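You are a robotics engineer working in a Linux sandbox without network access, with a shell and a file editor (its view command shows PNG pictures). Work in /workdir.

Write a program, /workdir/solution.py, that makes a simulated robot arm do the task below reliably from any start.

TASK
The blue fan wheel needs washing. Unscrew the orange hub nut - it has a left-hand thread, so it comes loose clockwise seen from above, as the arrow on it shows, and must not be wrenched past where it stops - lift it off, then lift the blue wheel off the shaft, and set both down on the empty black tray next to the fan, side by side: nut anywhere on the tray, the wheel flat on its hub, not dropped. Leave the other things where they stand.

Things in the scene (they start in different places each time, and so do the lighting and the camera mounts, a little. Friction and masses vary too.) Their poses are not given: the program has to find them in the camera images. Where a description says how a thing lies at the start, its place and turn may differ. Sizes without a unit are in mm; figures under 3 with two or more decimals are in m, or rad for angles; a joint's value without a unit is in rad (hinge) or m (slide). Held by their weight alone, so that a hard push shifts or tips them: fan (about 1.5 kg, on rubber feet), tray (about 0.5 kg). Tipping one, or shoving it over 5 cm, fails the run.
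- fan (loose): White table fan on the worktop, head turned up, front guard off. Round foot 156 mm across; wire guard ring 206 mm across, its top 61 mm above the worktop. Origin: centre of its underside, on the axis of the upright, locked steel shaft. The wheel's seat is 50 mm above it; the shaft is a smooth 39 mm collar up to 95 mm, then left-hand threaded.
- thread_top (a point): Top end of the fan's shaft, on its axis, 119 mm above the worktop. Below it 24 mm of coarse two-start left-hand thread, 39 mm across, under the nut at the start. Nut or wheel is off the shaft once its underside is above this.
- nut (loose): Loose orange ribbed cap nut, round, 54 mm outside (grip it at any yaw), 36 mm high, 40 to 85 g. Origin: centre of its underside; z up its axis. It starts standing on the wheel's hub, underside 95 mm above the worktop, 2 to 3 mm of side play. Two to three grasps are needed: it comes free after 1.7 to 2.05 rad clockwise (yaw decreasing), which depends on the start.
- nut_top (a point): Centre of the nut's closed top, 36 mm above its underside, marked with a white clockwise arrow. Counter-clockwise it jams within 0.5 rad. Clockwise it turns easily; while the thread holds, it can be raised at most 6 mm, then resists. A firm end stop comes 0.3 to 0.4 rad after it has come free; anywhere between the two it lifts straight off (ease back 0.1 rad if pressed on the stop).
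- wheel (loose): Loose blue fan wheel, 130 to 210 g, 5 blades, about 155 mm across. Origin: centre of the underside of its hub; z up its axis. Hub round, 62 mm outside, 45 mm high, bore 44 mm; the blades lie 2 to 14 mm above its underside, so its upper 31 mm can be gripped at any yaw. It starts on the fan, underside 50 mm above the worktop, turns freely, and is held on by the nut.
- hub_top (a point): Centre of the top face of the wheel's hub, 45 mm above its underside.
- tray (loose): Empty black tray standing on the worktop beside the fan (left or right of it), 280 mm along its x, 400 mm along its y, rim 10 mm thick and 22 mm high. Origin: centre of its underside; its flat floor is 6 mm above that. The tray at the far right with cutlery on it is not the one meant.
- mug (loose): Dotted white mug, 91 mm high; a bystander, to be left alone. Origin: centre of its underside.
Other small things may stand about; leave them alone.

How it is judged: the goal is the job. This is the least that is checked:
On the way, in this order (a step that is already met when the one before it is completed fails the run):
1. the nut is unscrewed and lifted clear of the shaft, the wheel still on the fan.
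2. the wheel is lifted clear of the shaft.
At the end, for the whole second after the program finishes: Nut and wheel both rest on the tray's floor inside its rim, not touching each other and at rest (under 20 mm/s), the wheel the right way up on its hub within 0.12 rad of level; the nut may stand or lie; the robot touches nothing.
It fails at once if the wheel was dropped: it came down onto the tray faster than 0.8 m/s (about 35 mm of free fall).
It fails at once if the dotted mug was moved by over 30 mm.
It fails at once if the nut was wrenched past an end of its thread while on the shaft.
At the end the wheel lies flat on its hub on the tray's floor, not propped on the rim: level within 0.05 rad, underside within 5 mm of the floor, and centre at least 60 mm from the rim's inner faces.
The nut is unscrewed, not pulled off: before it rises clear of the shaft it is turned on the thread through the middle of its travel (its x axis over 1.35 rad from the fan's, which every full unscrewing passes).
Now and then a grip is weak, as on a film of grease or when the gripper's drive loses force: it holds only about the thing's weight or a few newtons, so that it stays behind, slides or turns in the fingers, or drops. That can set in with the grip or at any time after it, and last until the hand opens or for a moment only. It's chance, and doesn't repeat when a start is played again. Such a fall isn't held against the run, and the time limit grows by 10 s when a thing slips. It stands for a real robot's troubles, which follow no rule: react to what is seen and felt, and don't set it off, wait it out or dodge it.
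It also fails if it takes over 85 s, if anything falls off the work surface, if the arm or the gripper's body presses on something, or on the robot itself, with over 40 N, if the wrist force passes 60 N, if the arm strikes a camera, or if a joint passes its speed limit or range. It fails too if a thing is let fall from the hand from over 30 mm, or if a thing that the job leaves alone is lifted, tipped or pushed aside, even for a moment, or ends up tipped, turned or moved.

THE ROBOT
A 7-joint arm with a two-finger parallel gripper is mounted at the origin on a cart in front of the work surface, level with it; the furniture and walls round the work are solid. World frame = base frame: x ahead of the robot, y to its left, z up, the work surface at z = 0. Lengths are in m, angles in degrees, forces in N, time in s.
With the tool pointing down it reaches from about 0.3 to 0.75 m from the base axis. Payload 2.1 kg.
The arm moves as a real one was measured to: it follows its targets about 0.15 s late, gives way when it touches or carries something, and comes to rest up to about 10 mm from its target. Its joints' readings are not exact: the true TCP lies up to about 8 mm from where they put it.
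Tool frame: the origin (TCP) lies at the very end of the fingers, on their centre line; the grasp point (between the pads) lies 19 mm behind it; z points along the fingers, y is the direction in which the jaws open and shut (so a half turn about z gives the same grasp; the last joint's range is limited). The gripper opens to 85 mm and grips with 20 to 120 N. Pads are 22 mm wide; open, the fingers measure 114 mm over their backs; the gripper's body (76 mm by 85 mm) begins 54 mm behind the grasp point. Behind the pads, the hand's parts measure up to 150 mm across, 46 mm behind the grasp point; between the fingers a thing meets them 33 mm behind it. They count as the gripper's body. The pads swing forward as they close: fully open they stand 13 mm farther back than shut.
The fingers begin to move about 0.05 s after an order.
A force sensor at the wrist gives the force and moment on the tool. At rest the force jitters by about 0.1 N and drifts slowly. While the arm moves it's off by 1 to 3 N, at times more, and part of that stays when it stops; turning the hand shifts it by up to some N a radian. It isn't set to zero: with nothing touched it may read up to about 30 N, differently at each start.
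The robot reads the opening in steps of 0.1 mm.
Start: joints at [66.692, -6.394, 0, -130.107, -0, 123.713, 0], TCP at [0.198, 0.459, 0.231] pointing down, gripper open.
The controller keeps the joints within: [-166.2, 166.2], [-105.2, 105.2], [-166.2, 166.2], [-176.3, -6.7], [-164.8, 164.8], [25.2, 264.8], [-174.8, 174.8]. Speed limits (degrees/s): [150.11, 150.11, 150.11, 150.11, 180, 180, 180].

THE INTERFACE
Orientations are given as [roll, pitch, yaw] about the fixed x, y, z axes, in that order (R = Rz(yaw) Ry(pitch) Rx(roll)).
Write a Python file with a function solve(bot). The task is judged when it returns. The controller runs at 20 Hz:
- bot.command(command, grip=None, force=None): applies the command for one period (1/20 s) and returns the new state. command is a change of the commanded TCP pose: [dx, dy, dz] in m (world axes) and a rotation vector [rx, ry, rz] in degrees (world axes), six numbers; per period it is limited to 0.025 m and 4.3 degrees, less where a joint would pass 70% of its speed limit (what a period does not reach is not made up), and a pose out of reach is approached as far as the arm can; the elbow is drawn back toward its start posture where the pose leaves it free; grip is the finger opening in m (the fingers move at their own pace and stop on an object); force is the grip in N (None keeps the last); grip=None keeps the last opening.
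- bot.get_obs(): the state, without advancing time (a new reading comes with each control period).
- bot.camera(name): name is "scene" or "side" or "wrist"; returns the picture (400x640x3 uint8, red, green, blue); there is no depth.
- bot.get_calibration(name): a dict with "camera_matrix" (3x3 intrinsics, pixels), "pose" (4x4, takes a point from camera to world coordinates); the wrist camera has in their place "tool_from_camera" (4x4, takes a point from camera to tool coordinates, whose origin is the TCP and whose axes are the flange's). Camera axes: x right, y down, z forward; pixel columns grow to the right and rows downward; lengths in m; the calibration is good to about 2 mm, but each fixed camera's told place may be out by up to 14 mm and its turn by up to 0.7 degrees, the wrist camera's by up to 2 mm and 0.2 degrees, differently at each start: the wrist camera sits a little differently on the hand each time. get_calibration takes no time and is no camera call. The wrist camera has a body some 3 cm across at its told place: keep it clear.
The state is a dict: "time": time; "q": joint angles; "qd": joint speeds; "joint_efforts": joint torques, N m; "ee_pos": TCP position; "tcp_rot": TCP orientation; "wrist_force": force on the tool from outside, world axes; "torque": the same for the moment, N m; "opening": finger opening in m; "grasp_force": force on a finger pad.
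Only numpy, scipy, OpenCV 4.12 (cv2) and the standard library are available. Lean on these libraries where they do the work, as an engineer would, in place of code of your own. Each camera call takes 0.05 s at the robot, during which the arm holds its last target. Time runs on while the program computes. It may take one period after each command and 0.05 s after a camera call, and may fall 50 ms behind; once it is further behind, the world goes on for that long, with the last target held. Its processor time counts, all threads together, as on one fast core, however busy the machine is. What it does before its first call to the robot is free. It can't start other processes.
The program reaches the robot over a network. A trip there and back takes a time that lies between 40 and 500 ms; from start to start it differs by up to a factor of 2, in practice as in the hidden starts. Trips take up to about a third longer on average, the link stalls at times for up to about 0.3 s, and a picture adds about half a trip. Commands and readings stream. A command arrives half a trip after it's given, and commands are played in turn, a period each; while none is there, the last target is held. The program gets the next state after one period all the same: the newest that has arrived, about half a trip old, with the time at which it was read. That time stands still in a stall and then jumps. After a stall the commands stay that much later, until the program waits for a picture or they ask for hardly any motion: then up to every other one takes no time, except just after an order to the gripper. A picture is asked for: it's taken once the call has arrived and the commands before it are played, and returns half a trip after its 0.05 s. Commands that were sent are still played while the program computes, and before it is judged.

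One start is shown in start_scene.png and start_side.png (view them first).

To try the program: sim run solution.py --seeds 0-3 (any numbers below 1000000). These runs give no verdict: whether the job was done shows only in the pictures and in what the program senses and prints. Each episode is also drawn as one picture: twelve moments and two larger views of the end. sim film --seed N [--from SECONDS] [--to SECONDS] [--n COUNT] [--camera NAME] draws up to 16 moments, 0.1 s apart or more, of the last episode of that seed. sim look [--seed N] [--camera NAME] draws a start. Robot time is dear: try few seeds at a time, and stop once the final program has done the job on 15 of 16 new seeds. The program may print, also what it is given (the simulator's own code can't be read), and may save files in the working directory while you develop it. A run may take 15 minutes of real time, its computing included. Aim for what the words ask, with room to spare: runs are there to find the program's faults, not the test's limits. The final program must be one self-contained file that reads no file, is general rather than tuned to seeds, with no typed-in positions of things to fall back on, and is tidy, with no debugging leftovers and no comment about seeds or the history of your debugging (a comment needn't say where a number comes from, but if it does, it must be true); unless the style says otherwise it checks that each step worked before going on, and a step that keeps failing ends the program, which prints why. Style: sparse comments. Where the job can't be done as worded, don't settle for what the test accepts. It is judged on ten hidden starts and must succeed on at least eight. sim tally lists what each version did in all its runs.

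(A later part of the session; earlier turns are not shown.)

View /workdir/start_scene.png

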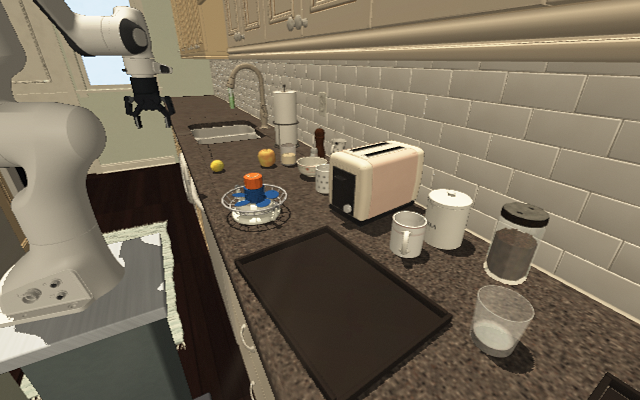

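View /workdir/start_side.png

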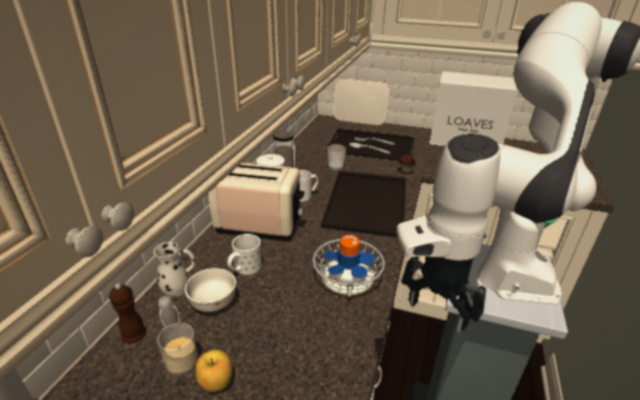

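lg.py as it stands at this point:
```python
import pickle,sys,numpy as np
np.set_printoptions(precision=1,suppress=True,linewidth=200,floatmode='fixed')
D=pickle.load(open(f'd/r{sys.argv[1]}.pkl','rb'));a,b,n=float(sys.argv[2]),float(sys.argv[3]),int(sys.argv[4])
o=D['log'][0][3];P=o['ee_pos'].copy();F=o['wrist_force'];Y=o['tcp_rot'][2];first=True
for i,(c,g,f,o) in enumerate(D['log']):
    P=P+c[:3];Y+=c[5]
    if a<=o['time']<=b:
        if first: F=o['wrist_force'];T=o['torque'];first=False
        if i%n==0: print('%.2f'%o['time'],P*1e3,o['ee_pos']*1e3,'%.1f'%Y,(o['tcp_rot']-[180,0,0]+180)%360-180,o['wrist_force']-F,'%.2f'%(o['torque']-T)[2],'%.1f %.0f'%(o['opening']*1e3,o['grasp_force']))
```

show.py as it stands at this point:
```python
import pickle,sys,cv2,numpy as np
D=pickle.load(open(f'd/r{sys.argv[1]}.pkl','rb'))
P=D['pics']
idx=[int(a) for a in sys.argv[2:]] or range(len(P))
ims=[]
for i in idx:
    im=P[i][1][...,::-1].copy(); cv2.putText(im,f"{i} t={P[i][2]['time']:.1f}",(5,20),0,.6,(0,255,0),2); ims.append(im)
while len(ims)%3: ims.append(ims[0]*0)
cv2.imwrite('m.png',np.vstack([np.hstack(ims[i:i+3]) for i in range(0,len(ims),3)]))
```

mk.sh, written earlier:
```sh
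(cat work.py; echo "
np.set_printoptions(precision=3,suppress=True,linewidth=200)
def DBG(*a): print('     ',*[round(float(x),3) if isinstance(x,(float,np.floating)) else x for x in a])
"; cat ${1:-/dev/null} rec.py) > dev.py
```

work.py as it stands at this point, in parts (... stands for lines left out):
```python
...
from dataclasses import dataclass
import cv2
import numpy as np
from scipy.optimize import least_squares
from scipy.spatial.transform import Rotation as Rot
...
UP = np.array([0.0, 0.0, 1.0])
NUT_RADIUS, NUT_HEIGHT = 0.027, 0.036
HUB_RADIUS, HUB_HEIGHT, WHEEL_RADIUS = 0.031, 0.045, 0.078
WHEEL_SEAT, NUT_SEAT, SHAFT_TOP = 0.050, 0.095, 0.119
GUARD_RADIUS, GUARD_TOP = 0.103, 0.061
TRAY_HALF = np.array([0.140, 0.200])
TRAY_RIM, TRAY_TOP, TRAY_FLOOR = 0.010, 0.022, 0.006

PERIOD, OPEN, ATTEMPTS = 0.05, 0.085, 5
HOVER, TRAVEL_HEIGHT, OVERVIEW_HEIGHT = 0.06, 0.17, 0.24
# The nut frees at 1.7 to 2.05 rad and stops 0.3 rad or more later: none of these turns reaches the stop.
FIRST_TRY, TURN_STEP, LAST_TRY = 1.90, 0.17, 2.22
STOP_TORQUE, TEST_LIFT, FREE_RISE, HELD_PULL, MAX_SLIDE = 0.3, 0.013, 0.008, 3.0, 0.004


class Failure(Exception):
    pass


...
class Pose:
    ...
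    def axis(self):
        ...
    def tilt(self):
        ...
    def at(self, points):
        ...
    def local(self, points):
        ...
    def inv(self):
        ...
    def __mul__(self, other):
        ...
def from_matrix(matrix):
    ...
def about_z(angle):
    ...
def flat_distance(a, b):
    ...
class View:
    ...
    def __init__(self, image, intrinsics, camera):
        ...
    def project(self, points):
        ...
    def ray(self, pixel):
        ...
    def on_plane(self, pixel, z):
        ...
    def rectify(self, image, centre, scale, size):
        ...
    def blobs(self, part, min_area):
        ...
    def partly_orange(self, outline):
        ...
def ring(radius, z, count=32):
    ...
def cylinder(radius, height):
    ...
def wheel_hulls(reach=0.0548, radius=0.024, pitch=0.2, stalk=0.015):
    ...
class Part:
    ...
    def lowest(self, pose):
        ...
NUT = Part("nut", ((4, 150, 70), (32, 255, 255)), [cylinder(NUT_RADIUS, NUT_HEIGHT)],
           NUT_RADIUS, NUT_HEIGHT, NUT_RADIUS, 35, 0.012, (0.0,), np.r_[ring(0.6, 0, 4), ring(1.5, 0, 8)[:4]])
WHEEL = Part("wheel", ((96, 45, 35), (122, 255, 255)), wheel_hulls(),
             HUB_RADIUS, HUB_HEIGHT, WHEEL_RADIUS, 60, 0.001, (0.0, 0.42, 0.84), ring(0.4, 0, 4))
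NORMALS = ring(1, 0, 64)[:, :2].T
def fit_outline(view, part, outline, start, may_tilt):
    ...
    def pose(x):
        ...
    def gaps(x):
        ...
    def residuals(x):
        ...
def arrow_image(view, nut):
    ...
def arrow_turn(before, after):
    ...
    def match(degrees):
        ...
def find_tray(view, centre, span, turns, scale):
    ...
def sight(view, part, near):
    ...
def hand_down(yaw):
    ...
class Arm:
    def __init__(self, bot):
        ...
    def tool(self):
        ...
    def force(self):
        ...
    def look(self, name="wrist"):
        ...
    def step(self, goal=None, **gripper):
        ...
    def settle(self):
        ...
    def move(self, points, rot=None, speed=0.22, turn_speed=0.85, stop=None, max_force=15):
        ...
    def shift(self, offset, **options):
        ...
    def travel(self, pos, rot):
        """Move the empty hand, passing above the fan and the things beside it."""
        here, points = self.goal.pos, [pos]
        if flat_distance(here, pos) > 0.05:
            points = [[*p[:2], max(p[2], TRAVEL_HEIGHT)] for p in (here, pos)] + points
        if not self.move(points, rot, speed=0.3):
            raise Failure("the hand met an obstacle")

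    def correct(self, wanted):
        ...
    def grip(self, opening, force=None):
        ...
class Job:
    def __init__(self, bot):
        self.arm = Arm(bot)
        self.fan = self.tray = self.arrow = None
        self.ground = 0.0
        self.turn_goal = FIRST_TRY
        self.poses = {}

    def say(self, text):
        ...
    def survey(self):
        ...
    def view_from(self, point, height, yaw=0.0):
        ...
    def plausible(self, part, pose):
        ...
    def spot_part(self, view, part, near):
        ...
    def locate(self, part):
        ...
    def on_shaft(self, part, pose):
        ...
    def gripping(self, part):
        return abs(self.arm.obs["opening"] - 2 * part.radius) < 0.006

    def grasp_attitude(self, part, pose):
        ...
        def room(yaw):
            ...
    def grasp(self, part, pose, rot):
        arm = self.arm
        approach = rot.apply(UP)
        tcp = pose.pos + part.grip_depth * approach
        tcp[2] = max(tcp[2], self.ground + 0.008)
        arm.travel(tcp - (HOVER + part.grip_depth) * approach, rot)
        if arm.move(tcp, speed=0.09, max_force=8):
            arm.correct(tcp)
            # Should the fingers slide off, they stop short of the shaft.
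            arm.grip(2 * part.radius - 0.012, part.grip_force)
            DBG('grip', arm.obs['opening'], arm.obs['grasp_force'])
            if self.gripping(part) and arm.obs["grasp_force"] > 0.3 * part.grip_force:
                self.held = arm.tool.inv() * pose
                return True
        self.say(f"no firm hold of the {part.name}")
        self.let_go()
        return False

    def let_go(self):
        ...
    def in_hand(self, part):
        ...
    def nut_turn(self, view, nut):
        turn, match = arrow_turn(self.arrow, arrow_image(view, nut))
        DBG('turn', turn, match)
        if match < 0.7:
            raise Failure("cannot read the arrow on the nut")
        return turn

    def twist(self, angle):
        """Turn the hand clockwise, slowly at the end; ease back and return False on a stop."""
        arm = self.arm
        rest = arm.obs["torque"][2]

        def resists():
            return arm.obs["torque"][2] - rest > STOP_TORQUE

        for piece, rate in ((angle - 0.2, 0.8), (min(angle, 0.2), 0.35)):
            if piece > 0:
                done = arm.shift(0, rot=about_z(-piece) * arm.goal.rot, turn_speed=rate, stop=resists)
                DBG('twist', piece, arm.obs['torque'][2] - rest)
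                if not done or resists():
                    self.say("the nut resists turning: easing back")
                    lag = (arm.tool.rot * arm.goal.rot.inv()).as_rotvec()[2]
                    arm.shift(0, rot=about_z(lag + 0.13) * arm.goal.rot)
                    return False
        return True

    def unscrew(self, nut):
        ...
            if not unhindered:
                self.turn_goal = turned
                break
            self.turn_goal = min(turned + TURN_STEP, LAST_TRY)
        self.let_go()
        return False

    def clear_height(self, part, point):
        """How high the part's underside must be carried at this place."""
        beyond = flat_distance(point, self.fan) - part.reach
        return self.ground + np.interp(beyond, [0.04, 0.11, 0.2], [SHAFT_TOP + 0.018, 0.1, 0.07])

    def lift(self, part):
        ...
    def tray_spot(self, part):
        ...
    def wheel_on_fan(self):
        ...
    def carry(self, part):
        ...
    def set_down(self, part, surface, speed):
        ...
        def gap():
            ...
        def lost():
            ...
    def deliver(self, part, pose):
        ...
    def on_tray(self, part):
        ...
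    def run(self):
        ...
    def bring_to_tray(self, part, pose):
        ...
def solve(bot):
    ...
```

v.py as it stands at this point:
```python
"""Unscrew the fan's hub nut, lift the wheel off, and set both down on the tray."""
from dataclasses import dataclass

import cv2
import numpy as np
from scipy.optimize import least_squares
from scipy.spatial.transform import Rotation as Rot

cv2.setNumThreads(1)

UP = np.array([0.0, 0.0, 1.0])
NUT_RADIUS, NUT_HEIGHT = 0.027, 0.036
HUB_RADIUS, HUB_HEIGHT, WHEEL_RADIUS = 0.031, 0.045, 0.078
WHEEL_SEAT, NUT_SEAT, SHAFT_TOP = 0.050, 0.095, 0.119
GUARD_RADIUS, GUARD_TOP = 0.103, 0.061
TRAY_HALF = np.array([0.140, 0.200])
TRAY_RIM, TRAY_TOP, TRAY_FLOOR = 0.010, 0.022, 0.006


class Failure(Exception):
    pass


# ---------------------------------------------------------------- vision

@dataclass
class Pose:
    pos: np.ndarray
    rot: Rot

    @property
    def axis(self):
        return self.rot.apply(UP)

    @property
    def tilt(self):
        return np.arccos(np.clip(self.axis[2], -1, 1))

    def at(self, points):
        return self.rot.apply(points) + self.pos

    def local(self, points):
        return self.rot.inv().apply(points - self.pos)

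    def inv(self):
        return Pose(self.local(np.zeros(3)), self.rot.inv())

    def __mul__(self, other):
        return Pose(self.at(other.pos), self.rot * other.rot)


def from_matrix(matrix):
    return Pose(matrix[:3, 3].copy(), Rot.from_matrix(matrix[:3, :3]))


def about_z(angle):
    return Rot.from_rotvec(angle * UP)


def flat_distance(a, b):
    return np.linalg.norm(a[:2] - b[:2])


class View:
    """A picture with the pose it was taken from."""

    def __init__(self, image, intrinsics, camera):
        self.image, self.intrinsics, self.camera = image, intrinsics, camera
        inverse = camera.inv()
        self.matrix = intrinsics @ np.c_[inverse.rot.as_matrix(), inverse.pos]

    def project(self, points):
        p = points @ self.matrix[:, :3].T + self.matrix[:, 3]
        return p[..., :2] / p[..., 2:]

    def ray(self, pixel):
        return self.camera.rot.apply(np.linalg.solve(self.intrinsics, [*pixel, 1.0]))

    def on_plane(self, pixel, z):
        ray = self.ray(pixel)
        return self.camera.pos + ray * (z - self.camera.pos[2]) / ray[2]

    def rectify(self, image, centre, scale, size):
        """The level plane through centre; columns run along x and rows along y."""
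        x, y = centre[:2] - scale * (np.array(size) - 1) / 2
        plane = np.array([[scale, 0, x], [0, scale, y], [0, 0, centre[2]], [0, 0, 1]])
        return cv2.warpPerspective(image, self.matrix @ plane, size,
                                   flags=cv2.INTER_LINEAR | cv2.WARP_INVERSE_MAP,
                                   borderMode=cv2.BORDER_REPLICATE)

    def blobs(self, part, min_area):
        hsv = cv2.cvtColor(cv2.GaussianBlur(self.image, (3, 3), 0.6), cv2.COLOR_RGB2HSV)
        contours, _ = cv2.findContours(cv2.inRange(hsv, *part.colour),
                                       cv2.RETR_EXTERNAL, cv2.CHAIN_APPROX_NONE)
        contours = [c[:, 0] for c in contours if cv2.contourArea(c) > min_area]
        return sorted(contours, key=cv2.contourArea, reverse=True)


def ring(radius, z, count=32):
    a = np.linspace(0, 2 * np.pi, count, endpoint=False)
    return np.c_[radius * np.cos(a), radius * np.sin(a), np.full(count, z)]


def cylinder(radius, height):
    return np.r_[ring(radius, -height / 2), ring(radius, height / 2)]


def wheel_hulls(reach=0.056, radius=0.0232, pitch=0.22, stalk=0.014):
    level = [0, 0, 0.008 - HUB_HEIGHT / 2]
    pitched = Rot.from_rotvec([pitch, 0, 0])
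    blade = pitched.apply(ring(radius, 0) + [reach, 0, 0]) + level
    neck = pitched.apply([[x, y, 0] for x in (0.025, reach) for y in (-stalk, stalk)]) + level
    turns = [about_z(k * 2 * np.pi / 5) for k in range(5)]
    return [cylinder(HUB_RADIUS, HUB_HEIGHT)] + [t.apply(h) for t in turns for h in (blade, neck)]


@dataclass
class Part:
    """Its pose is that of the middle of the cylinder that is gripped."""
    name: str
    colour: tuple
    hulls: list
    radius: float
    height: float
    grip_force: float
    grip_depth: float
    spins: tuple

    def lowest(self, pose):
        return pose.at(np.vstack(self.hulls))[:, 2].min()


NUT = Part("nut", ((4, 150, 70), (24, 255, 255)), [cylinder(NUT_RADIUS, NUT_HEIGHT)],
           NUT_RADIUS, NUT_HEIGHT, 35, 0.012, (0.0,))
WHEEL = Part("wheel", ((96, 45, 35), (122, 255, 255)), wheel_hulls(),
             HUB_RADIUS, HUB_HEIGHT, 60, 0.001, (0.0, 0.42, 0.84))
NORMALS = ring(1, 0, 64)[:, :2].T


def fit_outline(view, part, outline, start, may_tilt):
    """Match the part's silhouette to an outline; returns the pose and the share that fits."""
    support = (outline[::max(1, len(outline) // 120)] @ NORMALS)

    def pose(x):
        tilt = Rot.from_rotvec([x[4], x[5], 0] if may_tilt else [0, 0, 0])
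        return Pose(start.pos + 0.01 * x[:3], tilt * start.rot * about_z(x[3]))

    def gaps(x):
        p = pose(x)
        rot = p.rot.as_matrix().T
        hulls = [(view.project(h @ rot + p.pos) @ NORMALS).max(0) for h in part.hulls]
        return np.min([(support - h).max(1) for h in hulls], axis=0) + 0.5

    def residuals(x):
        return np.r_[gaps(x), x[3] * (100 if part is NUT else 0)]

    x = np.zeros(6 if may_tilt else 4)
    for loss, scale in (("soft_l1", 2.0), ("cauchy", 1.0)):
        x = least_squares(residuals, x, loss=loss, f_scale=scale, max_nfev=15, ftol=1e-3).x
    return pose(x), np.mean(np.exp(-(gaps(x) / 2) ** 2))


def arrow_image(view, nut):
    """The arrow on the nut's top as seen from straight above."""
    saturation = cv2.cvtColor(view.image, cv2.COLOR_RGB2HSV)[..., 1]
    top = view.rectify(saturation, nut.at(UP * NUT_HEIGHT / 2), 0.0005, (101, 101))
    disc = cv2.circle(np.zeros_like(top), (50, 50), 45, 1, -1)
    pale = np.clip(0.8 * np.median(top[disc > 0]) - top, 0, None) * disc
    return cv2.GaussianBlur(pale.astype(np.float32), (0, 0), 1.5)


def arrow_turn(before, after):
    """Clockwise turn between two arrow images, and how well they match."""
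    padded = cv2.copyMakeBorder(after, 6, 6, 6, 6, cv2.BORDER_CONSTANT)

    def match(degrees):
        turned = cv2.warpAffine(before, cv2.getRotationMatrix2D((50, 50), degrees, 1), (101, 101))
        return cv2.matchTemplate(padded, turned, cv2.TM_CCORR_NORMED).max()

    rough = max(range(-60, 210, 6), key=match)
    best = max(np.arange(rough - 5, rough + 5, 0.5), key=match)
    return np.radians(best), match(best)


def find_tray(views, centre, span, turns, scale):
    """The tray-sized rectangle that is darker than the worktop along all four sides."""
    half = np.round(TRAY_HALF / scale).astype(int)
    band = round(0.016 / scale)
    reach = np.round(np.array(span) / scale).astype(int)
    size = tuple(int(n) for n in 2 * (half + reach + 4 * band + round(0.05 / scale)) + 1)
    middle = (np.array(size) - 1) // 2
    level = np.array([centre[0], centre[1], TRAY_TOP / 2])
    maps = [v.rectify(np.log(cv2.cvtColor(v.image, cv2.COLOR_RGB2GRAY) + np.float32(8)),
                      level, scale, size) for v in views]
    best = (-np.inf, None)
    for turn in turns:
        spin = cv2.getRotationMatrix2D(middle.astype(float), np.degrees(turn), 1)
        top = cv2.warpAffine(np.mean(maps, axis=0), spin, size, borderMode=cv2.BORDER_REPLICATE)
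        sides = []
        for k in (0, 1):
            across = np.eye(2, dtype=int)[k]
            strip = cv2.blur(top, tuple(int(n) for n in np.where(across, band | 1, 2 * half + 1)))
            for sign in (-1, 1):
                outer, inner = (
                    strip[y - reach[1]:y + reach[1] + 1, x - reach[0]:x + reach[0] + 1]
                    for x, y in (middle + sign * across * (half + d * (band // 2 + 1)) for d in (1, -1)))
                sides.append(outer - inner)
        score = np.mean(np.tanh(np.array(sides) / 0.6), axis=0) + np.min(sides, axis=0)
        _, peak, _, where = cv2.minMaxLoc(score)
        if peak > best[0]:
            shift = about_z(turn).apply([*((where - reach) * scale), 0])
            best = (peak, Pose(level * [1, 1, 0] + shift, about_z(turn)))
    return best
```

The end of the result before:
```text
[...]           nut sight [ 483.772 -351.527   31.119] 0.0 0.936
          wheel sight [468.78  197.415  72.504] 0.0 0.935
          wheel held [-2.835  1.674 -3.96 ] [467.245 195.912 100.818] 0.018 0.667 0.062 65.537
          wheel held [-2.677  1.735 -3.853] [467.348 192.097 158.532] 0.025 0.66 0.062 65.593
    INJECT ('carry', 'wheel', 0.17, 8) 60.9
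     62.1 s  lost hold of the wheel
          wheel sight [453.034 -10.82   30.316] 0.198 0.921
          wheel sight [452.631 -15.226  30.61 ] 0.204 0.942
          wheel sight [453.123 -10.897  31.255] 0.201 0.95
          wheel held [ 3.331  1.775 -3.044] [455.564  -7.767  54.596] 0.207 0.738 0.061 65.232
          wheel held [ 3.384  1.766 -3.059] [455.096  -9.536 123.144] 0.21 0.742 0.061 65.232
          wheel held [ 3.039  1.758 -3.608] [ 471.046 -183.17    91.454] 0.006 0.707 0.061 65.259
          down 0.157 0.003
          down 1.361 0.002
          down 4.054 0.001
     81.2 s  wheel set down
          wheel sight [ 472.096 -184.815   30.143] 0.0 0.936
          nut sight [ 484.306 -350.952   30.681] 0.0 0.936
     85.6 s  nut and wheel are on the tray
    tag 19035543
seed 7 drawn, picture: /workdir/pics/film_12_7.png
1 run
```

```bash
cd /workdir; python3 lg.py 19035543 7.5 24 3; python3 show.py 19035543 3 5 6 7 8 9 10 11 12
```

View /workdir/m.png

```text
7.53 [471.4 200.7 144.7] [468.0 197.3 168.1] 63.6 [-0.6 -0.1 63.0] [0.0 0.0 0.0] 0.00 85.4 0
7.68 [471.4 200.7 125.8] [466.4 197.2 154.7] 63.6 [-0.3  0.1 63.1] [ 0.4  0.7 -1.2] -0.01 85.4 0
7.83 [471.4 200.7 109.3] [465.5 197.4 133.7] 63.6 [-0.0  0.2 63.1] [ 0.6 -0.0 -1.8] 0.00 85.4 0
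7.98 [471.4 200.7 100.0] [465.7 197.9 114.3] 63.6 [ 0.1  0.2 63.1] [-0.1 -0.3 -0.8] -0.00 85.4 0
8.13 [471.4 200.7  99.3] [466.6 198.5 101.7] 63.6 [ 0.2  0.1 63.1] [-0.1  0.3 -1.3] -0.00 85.4 0
8.28 [471.4 200.7  99.3] [467.5 198.9  98.4] 63.6 [ 0.1 -0.0 63.0] [ 0.2 -0.4 -1.1] -0.01 85.4 0
8.43 [471.4 200.7  99.3] [467.9 199.1  98.6] 63.6 [ 0.0 -0.1 63.1] [ 0.1 -0.1 -0.9] -0.01 85.4 0
8.58 [471.4 200.7  99.3] [468.0 199.1  98.6] 63.6 [ 0.0 -0.1 63.1] [ 0.3 -0.2 -0.9] -0.00 85.4 0
8.73 [471.4 200.7  99.3] [468.0 199.1  98.6] 63.6 [ 0.0 -0.1 63.1] [ 0.2 -0.3 -1.0] -0.01 66.2 0
8.88 [471.4 200.7  99.3] [468.5 199.6  99.3] 63.6 [-0.1 -0.1 63.1] [ 0.2 -0.2 -2.1] -0.00 54.3 37
9.21 [471.4 200.7  99.3] [468.5 199.4  99.3] 63.4 [-0.1 -0.1 63.1] [-0.1  0.0 -1.8] -0.01 54.3 37
9.36 [471.4 200.7  99.3] [468.5 199.4  99.3] 61.2 [-0.1 -0.1 63.1] [-0.2  0.1 -1.8] -0.01 54.3 37
9.51 [471.4 200.7  99.3] [468.5 199.2  99.2] 56.7 [-0.1 -0.1 62.8] [-1.0  0.2 -1.3] 0.01 54.3 37
9.66 [471.4 200.7  99.3] [468.4 199.0  99.1] 50.3 [-0.1 -0.1 60.0] [-1.4  0.7 -0.4] -0.00 54.3 37
9.81 [471.4 200.7  99.3] [468.4 199.0  99.1] 42.4 [-0.1 -0.0 54.9] [-1.4 -0.1  0.2] -0.00 54.3 37
9.96 [471.4 200.7  99.3] [468.4 199.0  99.1] 33.3 [-0.2 -0.0 48.1] [-1.4 -0.1  2.5] -0.01 54.3 38
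10.11 [471.4 200.7  99.3] [468.4 199.0  99.1] 23.6 [-0.3 -0.0 39.9] [-1.5  0.2  3.0] -0.01 54.3 38
10.26 [471.4 200.7  99.3] [468.5 199.0  99.1] 13.5 [-0.3 -0.1 30.7] [-2.6  0.4  3.6] -0.03 54.3 38
10.41 [471.4 200.7  99.3] [468.5 199.1  99.2] 3.4 [-0.3 -0.1 20.9] [-2.4 -0.3  3.9] -0.05 54.3 38
10.56 [471.4 200.7  99.3] [468.5 199.1  99.2] -6.1 [-0.3 -0.2 10.9] [-2.2 -0.2  4.6] -0.05 54.3 38
10.71 [471.4 200.7  99.3] [468.6 199.1  99.3] -14.9 [-0.3 -0.3  1.1] [-3.7  0.3  4.1] -0.07 54.3 38
10.86 [471.4 200.7  99.3] [468.6 199.1  99.3] -22.3 [-0.3 -0.3 -8.1] [-2.1  0.0  3.9] -0.07 54.3 38
11.01 [471.4 200.7  99.3] [468.6 199.1  99.3] -28.2 [ -0.2  -0.4 -16.3] [-1.4  0.2  3.1] -0.08 54.3 38
11.16 [471.4 200.7  99.3] [468.6 199.1  99.3] -31.9 [ -0.2  -0.4 -23.0] [-2.7 -0.4  3.1] -0.08 54.3 38
11.31 [471.4 200.7  99.3] [468.6 199.1  99.4] -33.3 [ -0.1  -0.4 -28.0] [-2.7 -0.7  3.5] -0.08 54.3 38
11.46 [471.4 200.7  99.3] [468.6 199.2  99.4] -33.3 [ -0.1  -0.4 -30.8] [-2.4 -0.3  3.3] -0.08 54.3 38
11.61 [471.4 200.7  99.3] [468.6 199.2  99.4] -33.3 [ -0.1  -0.4 -31.7] [-2.3 -0.5  3.5] -0.09 54.3 38
11.76 [471.4 200.7  99.3] [468.6 199.2  99.3] -33.3 [ -0.1  -0.4 -32.0] [-2.4 -0.4  3.5] -0.09 54.3 38
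11.91 [471.4 200.7  99.3] [468.6 199.2  99.4] -34.1 [ -0.1  -0.4 -32.0] [-2.4 -0.2  3.5] -0.09 54.3 38
12.06 [471.4 200.7  99.3] [468.6 199.2  99.4] -37.6 [ -0.1  -0.4 -32.4] [-2.3 -0.2  3.2] -0.08 54.3 38
12.21 [471.4 200.7  99.3] [468.6 199.2  99.4] -41.8 [ -0.1  -0.4 -34.6] [-2.0 -0.0  3.7] -0.09 54.3 38
12.36 [471.4 200.7  99.3] [468.6 199.2  99.4] -44.5 [ -0.1  -0.4 -38.2] [-1.5 -0.5  2.5] -0.09 54.3 38
12.51 [471.4 200.7  99.3] [468.6 199.2  99.4] -44.7 [ -0.0  -0.4 -41.5] [-1.7 -0.4  2.4] -0.09 54.3 37
12.66 [471.4 200.7  99.3] [468.6 199.2  99.4] -44.7 [ -0.0  -0.4 -43.0] [-1.6 -0.0  2.4] -0.09 54.3 37
12.81 [471.4 200.7  99.3] [468.6 199.2  99.4] -44.7 [ -0.0  -0.4 -43.4] [-1.5 -0.2  2.6] -0.10 54.3 37
12.96 [471.2 200.6  99.5] [468.6 199.2  99.4] -44.7 [ -0.0  -0.4 -43.5] [-1.6 -0.1  2.7] -0.08 54.3 37
13.11 [469.2 199.7 102.3] [468.6 199.2  99.4] -44.7 [ -0.0  -0.4 -43.6] [-1.7 -0.2  2.5] -0.08 54.3 37
13.26 [465.5 198.1 107.2] [468.7 199.2  99.4] -44.7 [ -0.0  -0.4 -43.6] [-2.0 -0.5  1.1] -0.09 54.3 37
13.41 [464.0 197.5 111.5] [468.4 199.1  99.8] -44.7 [ -0.1  -0.4 -43.6] [-0.5 -1.1 -1.9] -0.11 54.3 37
13.56 [464.0 197.5 114.4] [468.1 198.5 103.2] -44.7 [ -0.5  -0.2 -43.7] [-0.5 -1.3 -2.0] -0.10 54.3 37
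13.71 [464.0 197.5 115.2] [467.8 198.3 106.9] -44.7 [ -0.7  -0.1 -43.8] [-0.4 -1.2 -2.4] -0.14 54.1 38
13.86 [464.0 197.5 115.2] [467.6 198.1 109.2] -44.7 [ -0.7  -0.1 -43.8] [-0.4 -1.2 -1.7] -0.10 53.5 42
14.01 [464.0 197.5 115.2] [467.6 197.8 109.6] -44.7 [ -0.7  -0.1 -43.8] [-0.4 -1.2 -1.8] -0.10 53.5 42
14.28 [464.7 197.8 114.3] [467.6 197.8 109.6] -44.7 [ -0.7  -0.1 -43.8] [-0.4 -1.1 -1.7] -0.11 53.5 42
14.43 [471.3 200.6 105.2] [467.6 197.8 109.5] -44.7 [ -0.7  -0.1 -43.8] [-0.4 -1.2 -1.7] -0.10 53.5 42
14.58 [471.4 200.7  99.8] [467.3 197.7 108.8] -44.7 [ -0.6  -0.1 -43.8] [ 0.1 -1.1 -1.3] -0.11 53.5 42
14.73 [471.4 200.7  99.3] [466.5 197.2 103.6] -44.7 [ -0.4  -0.2 -43.9] [-0.8 -1.3 -1.6] -0.10 53.5 42
14.88 [471.4 200.7  99.3] [466.7 197.4  99.8] -44.7 [ -0.3  -0.2 -43.8] [-0.4 -1.2  1.0] -0.11 53.5 42
15.03 [471.4 200.7  99.3] [467.1 197.6 100.0] -44.7 [ -0.2  -0.2 -43.8] [-0.4 -1.3 -1.5] -0.10 53.5 42
15.18 [471.4 200.7  99.3] [467.1 197.6 100.0] -45.8 [ -0.2  -0.2 -43.8] [-0.3 -1.3 -1.4] -0.10 53.5 42
15.33 [471.4 200.7  99.3] [467.1 197.6 100.0] -49.6 [ -0.2  -0.2 -44.3] [-0.3 -1.4 -1.4] -0.10 53.5 42
15.48 [471.4 200.7  99.3] [467.0 197.6  99.9] -53.5 [ -0.2  -0.2 -46.7] [-2.4 -0.8 -0.4] -0.07 53.5 42
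15.63 [471.4 200.7  99.3] [466.6 198.5  99.8] -54.5 [ -0.2  -0.2 -50.1] [-4.9 -1.4  2.2] -0.04 53.5 42
15.78 [471.4 200.7  99.3] [466.2 199.2  99.8] -54.5 [ -0.2  -0.2 -52.3] [-5.5 -1.3  3.7] -0.02 53.5 42
15.93 [471.4 200.7  99.3] [466.2 199.3  99.8] -54.5 [ -0.2  -0.2 -52.9] [-6.0 -1.1  4.0] 0.04 53.5 42
16.08 [471.4 200.7  99.3] [466.2 199.4  99.8] -54.5 [ -0.2  -0.2 -53.1] [-5.9 -1.4  4.0] 0.04 53.5 42
16.23 [470.1 200.1 101.0] [466.2 199.4  99.8] -54.5 [ -0.2  -0.2 -53.1] [-5.8 -1.5  3.9] 0.04 53.5 42
16.38 [466.8 198.7 105.4] [466.2 199.4  99.8] -54.5 [ -0.2  -0.2 -53.1] [-5.7 -1.5  3.9] 0.04 53.5 42
16.53 [464.0 197.5 110.3] [466.0 199.4  99.9] -54.5 [ -0.2  -0.2 -53.1] [-2.5 -0.5 -1.1] 0.01 53.5 42
16.68 [464.0 197.5 110.3] [465.8 198.8 101.1] -54.5 [ -0.6  -0.1 -53.2] [-1.1 -0.3 -3.0] 0.03 53.5 42
16.83 [464.0 197.5 110.3] [465.7 198.4 102.3] -54.5 [ -0.9  -0.1 -53.2] [-1.1 -0.5 -3.2] 0.03 53.5 42
17.11 [464.9 197.9 109.1] [465.7 198.4 102.4] -54.5 [ -0.9  -0.1 -53.2] [-1.0 -0.6 -3.3] 0.02 53.5 42
17.26 [471.4 200.7 100.0] [465.7 198.4 102.4] -54.5 [ -0.9  -0.0 -53.2] [-1.0 -0.7 -3.2] 0.03 53.5 42
17.41 [471.4 200.7  99.3] [465.7 198.4 102.0] -54.5 [ -0.8  -0.1 -53.2] [-2.1 -1.0  0.3] 0.05 53.5 42
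17.56 [471.4 200.7  99.3] [465.7 198.5 101.1] -54.5 [ -0.6  -0.1 -53.3] [-2.0 -0.9 -0.1] 0.04 53.5 42
17.71 [471.4 200.7  99.3] [465.7 198.5 100.9] -54.5 [ -0.5  -0.1 -53.3] [-2.0 -1.0  0.2] 0.03 53.5 42
17.86 [471.4 200.7  99.3] [465.7 198.4 100.9] -56.7 [ -0.5  -0.1 -53.3] [-2.1 -0.9  0.1] 0.03 53.5 42
18.01 [471.4 200.7  99.3] [465.7 198.4 100.9] -56.7 [ -0.5  -0.1 -54.2] [-2.3 -1.3  1.1] 0.23 53.5 42
18.16 [471.4 200.7  99.3] [465.7 198.5 100.9] -56.7 [ -0.5  -0.1 -54.7] [-2.6 -1.3  1.1] 0.30 53.5 42
18.31 [471.4 200.7  99.3] [465.7 198.5 100.9] -56.7 [ -0.5  -0.1 -54.8] [-2.6 -1.5  1.2] 0.31 53.5 42
18.46 [470.8 200.4 100.1] [465.7 198.5 100.9] -56.7 [ -0.5  -0.1 -54.8] [-2.6 -1.5  1.1] 0.31 53.5 42
18.61 [468.1 199.2 103.8] [465.7 198.5 100.9] -56.7 [ -0.5  -0.1 -54.8] [-2.6 -1.5  1.3] 0.32 53.5 42
18.76 [464.1 197.6 109.1] [465.7 198.5 100.9] -56.7 [ -0.5  -0.1 -54.8] [-2.7 -1.5  1.3] 0.32 53.5 42
18.91 [464.0 197.5 112.5] [465.7 198.4 101.2] -56.7 [ -0.6  -0.1 -54.8] [-0.4 -0.7 -5.1] 0.21 53.5 41
19.06 [464.0 197.5 112.5] [465.6 198.2 101.9] -56.7 [ -0.8  -0.0 -55.0] [-0.6 -1.0 -5.6] 0.22 53.5 41
19.21 [464.0 197.5 112.5] [465.6 198.2 102.5] -56.7 [ -0.9  -0.0 -55.0] [-0.4 -0.9 -5.7] 0.24 53.5 41
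19.48 [466.3 198.5 109.5] [465.5 198.2 102.5] -56.7 [ -0.9  -0.0 -55.0] [-0.6 -1.0 -5.5] 0.23 53.5 41
19.63 [471.4 200.7 101.1] [465.6 198.1 102.5] -56.7 [ -0.9   0.0 -55.0] [-0.5 -0.9 -5.5] 0.22 53.5 41
19.78 [471.4 200.7  99.3] [465.6 198.2 102.1] -56.7 [ -0.8  -0.0 -55.0] [-3.1 -1.9  2.1] 0.23 53.5 42
19.93 [471.4 200.7  99.3] [465.6 198.4 101.6] -56.7 [ -0.7  -0.0 -55.0] [-2.7 -1.6  1.8] 0.22 53.5 42
20.08 [471.4 200.7  99.3] [465.6 198.4 101.5] -57.0 [ -0.6  -0.0 -55.0] [-2.9 -1.6  2.2] 0.23 53.5 42
20.23 [471.4 200.7  99.3] [465.6 198.4 101.5] -57.4 [ -0.6  -0.0 -55.1] [-2.8 -1.4  2.3] 0.27 53.5 42
20.38 [471.4 200.7  99.3] [465.6 198.4 101.5] -57.4 [ -0.6  -0.0 -55.4] [-3.0 -1.8  2.4] 0.33 53.5 42
20.53 [470.8 200.4 100.1] [465.6 198.4 101.5] -57.4 [ -0.6  -0.0 -55.5] [-3.0 -1.8  2.5] 0.34 53.5 42
20.68 [468.1 199.2 103.8] [465.6 198.4 101.5] -57.4 [ -0.6  -0.0 -55.5] [-3.1 -1.8  2.7] 0.34 53.5 42
20.83 [464.1 197.6 109.1] [465.6 198.4 101.5] -57.4 [ -0.6  -0.0 -55.5] [-2.8 -1.8  1.9] 0.34 53.5 42
20.98 [464.0 197.5 112.5] [465.6 198.4 101.7] -57.4 [ -0.7  -0.0 -55.5] [-0.4 -0.9 -4.3] 0.27 53.5 41
21.13 [464.0 197.5 112.5] [465.6 198.3 102.1] -57.4 [ -0.8  -0.0 -55.7] [-0.5 -0.8 -5.5] 0.22 53.5 41
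21.28 [464.0 197.5 112.5] [465.6 198.2 102.6] -57.4 [ -0.9   0.0 -55.7] [-0.5 -1.0 -5.4] 0.24 53.5 41
21.43 [464.0 197.5 112.5] [465.5 198.2 102.6] -57.4 [ -0.9   0.0 -55.7] [-0.6 -1.1 -5.4] 0.23 53.5 41
21.76 [468.5 199.4 106.4] [465.5 198.2 102.6] -57.4 [ -0.9   0.0 -55.7] [-0.6 -1.0 -5.3] 0.23 53.5 41
21.91 [471.4 200.7  99.8] [465.5 198.2 102.5] -57.4 [ -0.9   0.0 -55.7] [-0.1 -0.7 -4.6] 0.22 53.5 41
22.06 [471.4 200.7  99.3] [465.6 198.3 102.0] -57.4 [ -0.8   0.0 -55.7] [-2.8 -1.8  2.1] 0.23 53.5 42
22.21 [471.4 200.7  99.3] [465.6 198.4 101.6] -57.4 [ -0.6  -0.0 -55.7] [-3.0 -1.8  2.4] 0.24 53.5 42
22.36 [471.4 200.7  99.3] [465.6 198.4 101.6] -57.4 [ -0.6  -0.0 -55.7] [-2.8 -1.7  2.1] 0.24 53.5 42
22.51 [471.4 200.7  99.3] [467.0 198.2 101.3] -57.4 [ -0.3  -0.1 -56.3] [-0.5 -1.3 -0.9] -0.09 73.4 0
22.66 [471.4 200.7  99.3] [467.3 198.0 101.2] -57.4 [ -0.2  -0.1 -56.5] [-0.5 -1.2 -1.2] -0.09 85.0 0
22.81 [467.7 199.1 104.3] [467.3 198.2 101.2] -57.4 [ -0.2  -0.1 -56.5] [-0.5 -1.1 -1.1] -0.10 85.0 0
22.96 [464.0 197.5 138.3] [467.4 198.2 101.4] -57.4 [ -0.2  -0.1 -56.5] [-0.9 -1.2 -1.6] -0.09 85.0 0
23.11 [464.0 197.5 170.2] [470.0 199.7 114.5] -57.4 [ -0.4  -0.0 -56.5] [-0.7 -1.0 -4.0] -0.10 85.0 0
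23.26 [464.0 197.5 173.3] [474.0 201.7 154.0] -57.4 [ -0.2   0.0 -56.5] [ 0.2 -1.3  0.9] -0.11 85.0 0
23.41 [464.0 197.5 173.3] [469.7 200.0 178.5] -57.4 [ -0.1   0.1 -56.5] [-0.5 -1.5  0.8] -0.10 85.0 0
23.56 [464.0 197.5 173.3] [465.3 198.2 175.5] -57.4 [ -0.7   0.2 -56.5] [-0.8 -1.4 -0.8] -0.09 85.0 0
23.71 [464.0 197.5 173.3] [463.6 197.5 172.8] -57.4 [ -1.0   0.2 -56.5] [-0.4 -1.2 -1.2] -0.09 85.0 0
23.86 [464.0 197.5 173.3] [463.7 197.4 172.9] -57.1 [ -1.0   0.2 -56.5] [-0.3 -1.2 -1.3] -0.10 85.0 0
```

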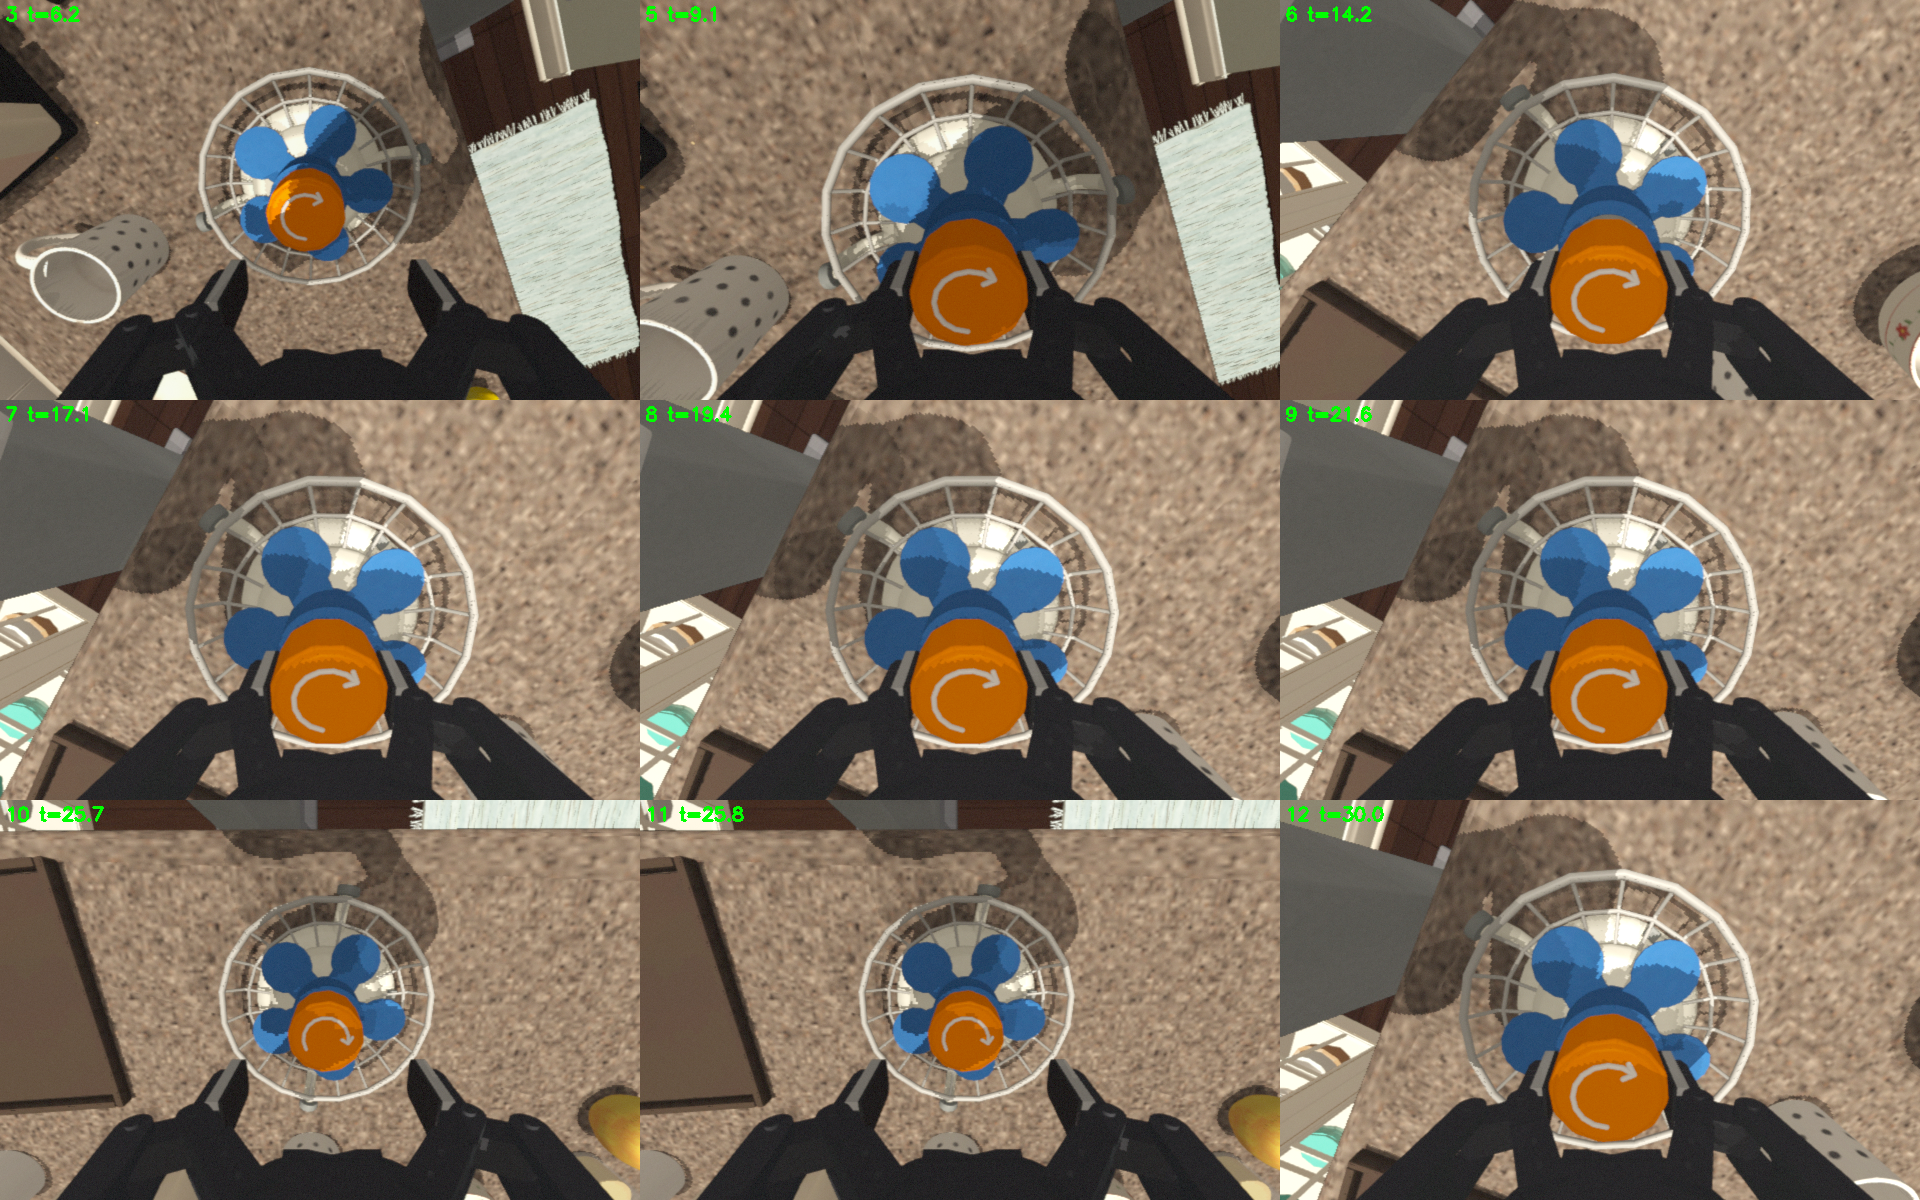

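```bash
cd /workdir; cat > ed.py <<'E'
s=open('work.py').read()
def rep(a,b):
    global s
    assert s.count(a)==1,a
    s=s.replace(a,b)
def between(a,b,new):
    global s
    i=s.index(a);j=s.index(b,i);s=s[:i]+new+s[j:]
def save(): open('work.py','w').write(s)
E
python3 - <<'E'
exec(open('ed.py').read())
between("STOP_TORQUE, TEST_LIFT","\n\n\nclass Failure","""TEST_LIFT, FREE_RISE, HELD_PULL, MAX_SLIDE = 0.014, 0.008, 4.0, 0.004""")
rep('''        return abs(self.arm.obs["opening"] - 2 * part.radius) < 0.006''','''        return self.arm.obs["opening"] > 2 * part.radius - 0.006''')
rep('''            if self.gripping(part) and arm.obs["grasp_force"] > 0.3 * part.grip_force:''','''            if abs(arm.obs["opening"] - 2 * part.radius) < 0.006 and arm.obs["grasp_force"] > 0.3 * part.grip_force:''')
rep('''            arm.correct(tcp)
''','''            arm.correct(tcp)
            self.unloaded = arm.force[2]
''')
rep("self.fan = self.tray = self.arrow = None","self.fan = self.tray = self.arrow = self.held = self.unloaded = None")
rep("rot, speed=0.3):","rot, speed=0.3, max_force=20):")
between("    def twist(self","    def clear_height",'''    def twist(self, angle, rate, max_torque):
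        """Turn the hand clockwise; if the nut resists, ease back and return False."""
        arm = self.arm

        def resists():
            return arm.obs["torque"][2] > max_torque

        done = angle < 0.03 or arm.shift(0, rot=about_z(-angle) * arm.goal.rot, turn_speed=rate, stop=resists)
        DBG('twist', angle, max_torque - arm.obs['torque'][2], arm.force[2] - self.unloaded)
        if done and not resists():
            return True
        self.say("the nut resists turning: easing back")
        self.ease_back()
        return False

    def ease_back(self):
        lag = (self.arm.tool.rot * self.arm.goal.rot.inv()).as_rotvec()[2]
        self.arm.shift(0, rot=about_z(lag + 0.13) * self.arm.goal.rot)

    def unscrew(self, nut):
        """Grasp the nut and work it out of its thread; if that fails, let go of it."""
        turned = self.nut_turn(self.arm.look(), nut)
        if not self.grasp(NUT, nut, hand_down(LAST_TRY / 2 - turned)):
            return False
        if self.work_free():
            return True
        self.say("the nut slipped or is stuck: grasping again")
        self.let_go()
        return False

    def work_free(self):
        arm = self.arm
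        view, nut = self.in_hand(NUT)
        if not nut:
            return False
        turned, seated, gripped_at, low = self.nut_turn(view, nut), nut.pos[2], self.held.pos[2], arm.goal.pos
        rough = self.turn_goal - 0.25
        if turned < rough - 0.05:
            self.twist(rough - turned, 0.8, arm.obs["torque"][2] + 0.3)
            view, nut = self.in_hand(NUT)
            if not nut or (turned := self.nut_turn(view, nut)) < rough - 0.3:
                return False
        max_torque = arm.obs["torque"][2] + 0.13
        for _ in range(4):
            at_stop = not self.twist(self.turn_goal - turned, 0.3, max_torque)
            arm.move(low + TEST_LIFT * UP, speed=0.016, stop=lambda: self.unloaded - arm.force[2] > HELD_PULL + 1)
            pull = self.unloaded - arm.force[2]
            view, nut = self.in_hand(NUT)
            firm = nut and self.held.pos[2] - gripped_at < MAX_SLIDE
            if firm:
                turned, rise = self.nut_turn(view, nut), nut.pos[2] - seated
                self.say(f"nut turned {turned:.2f} rad, rises {rise * 1e3:.0f} mm at {pull:.1f} N")
                if rise > FREE_RISE and pull < 2 * HELD_PULL:
                    self.turn_goal = turned
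                    return True
            arm.move(low, speed=0.03)
            # Only a thread that was felt to hold shows that there is room to turn on.
            if not firm or pull < HELD_PULL - 1:
                return False
            if at_stop:
                self.turn_goal = turned
                return False
            if turned > LAST_TRY - 0.07:
                self.ease_back()
                turned = self.turn_goal = turned - 0.1
            else:
                self.turn_goal = np.clip(turned + TURN_STEP, FIRST_TRY, LAST_TRY)
        return False

''')
save()
E
t(){ sed "s/__PLAN__/$2/" inj.tpl > inj.py; sh mk.sh inj.py; sim run dev.py --seeds $1 | grep -v -E '^ +(err|turn|grip|tray) '; }
t 7 "[('carry','nut',-1,8)]"; sim film --seed 5 --from 18 --to 70 --n 16
```

```text
seed 7: ran (59.98 s, 0.31 s of it while the program computed)
  peaks (forces smoothed over 0.04 s; joint_speed as a share of its limit): {'wrist_N': 9.77, 'joint_speed': 0.4}
  printed:
          nut sight [467.707 199.063 113.213] 0.0 0.931
      6.2 s  fan at [0.468 0.199], tray at [ 0.481 -0.269]
          nut held [  0.242   1.469 -14.668] [469.89  198.93  113.936] 0.0 0.774 0.054 37.204
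          twist 1.641 0.377 4.531
          nut held [  0.382   1.743 -14.376] [468.023 197.48  113.757] 0.005 0.703 0.054 37.569
          twist 0.277 0.13 4.117
          nut held [  0.378   1.74  -14.555] [466.757 196.556 126.039] 0.01 0.74 0.054 37.232
     14.6 s  nut turned 1.89 rad, rises 12 mm at 0.7 N
          nut held [  0.448   1.649 -14.537] [466.687 197.121 158.631] 0.011 0.746 0.054 37.25
    INJECT ('carry', 'nut', -1, 8) 15.7417
     17.0 s  lost hold of the nut
          nut sight [466.358 197.313 110.793] 0.0 0.902
          nut sight [468.849 195.677 108.139] 0.0 0.931
          nut sight [465.    196.438 112.545] 0.0 0.907
          nut held [ -2.166   1.433 -14.909] [463.724 197.499 113.831] 0.0 0.725 0.054 36.863
          twist -0.157 0.13 -0.516
          nut held [ -2.403   1.406 -15.169] [462.674 197.332 128.071] 0.011 0.734 0.054 36.883
     28.4 s  nut turned 2.04 rad, rises 14 mm at 0.6 N
          nut held [ -2.436   1.442 -15.21 ] [462.644 197.035 158.53 ] 0.013 0.741 0.054 36.897
          nut held [ -3.539   1.41  -16.351] [ 488.233 -354.056   87.181] 0.041 0.8 0.054 36.894
          down 0.17 0.002
          down 3.426 0.002
     35.8 s  nut set down
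          nut sight [ 481.653 -351.809   31.222] 0.0 0.94
          wheel sight [468.449 197.532  72.519] 0.0 0.929
          wheel held [-3.209  1.639 -3.907] [467.158 195.916 101.134] 0.016 0.678 0.062 65.598
          wheel held [-3.107  1.582 -3.699] [466.563 192.497 158.071] 0.023 0.676 0.062 65.685
          wheel held [-3.486  1.524 -4.376] [ 475.183 -184.405   90.398] 0.023 0.672 0.062 65.689
          down 0.008 0.003
          down 1.566 0.001
          down 4.273 0.001
     54.2 s  wheel set down
          wheel sight [ 472.163 -183.698   30.031] 0.0 0.943
          nut sight [ 482.298 -351.354   30.472] 0.0 0.934
     58.6 s  nut and wheel are on the tray
    tag 19035543
seed 7 drawn, picture: /workdir/pics/film_13_7.png
1 run
picture: /workdir/pics/part_0_5.png
```

View /workdir/pics/part_0_5.png

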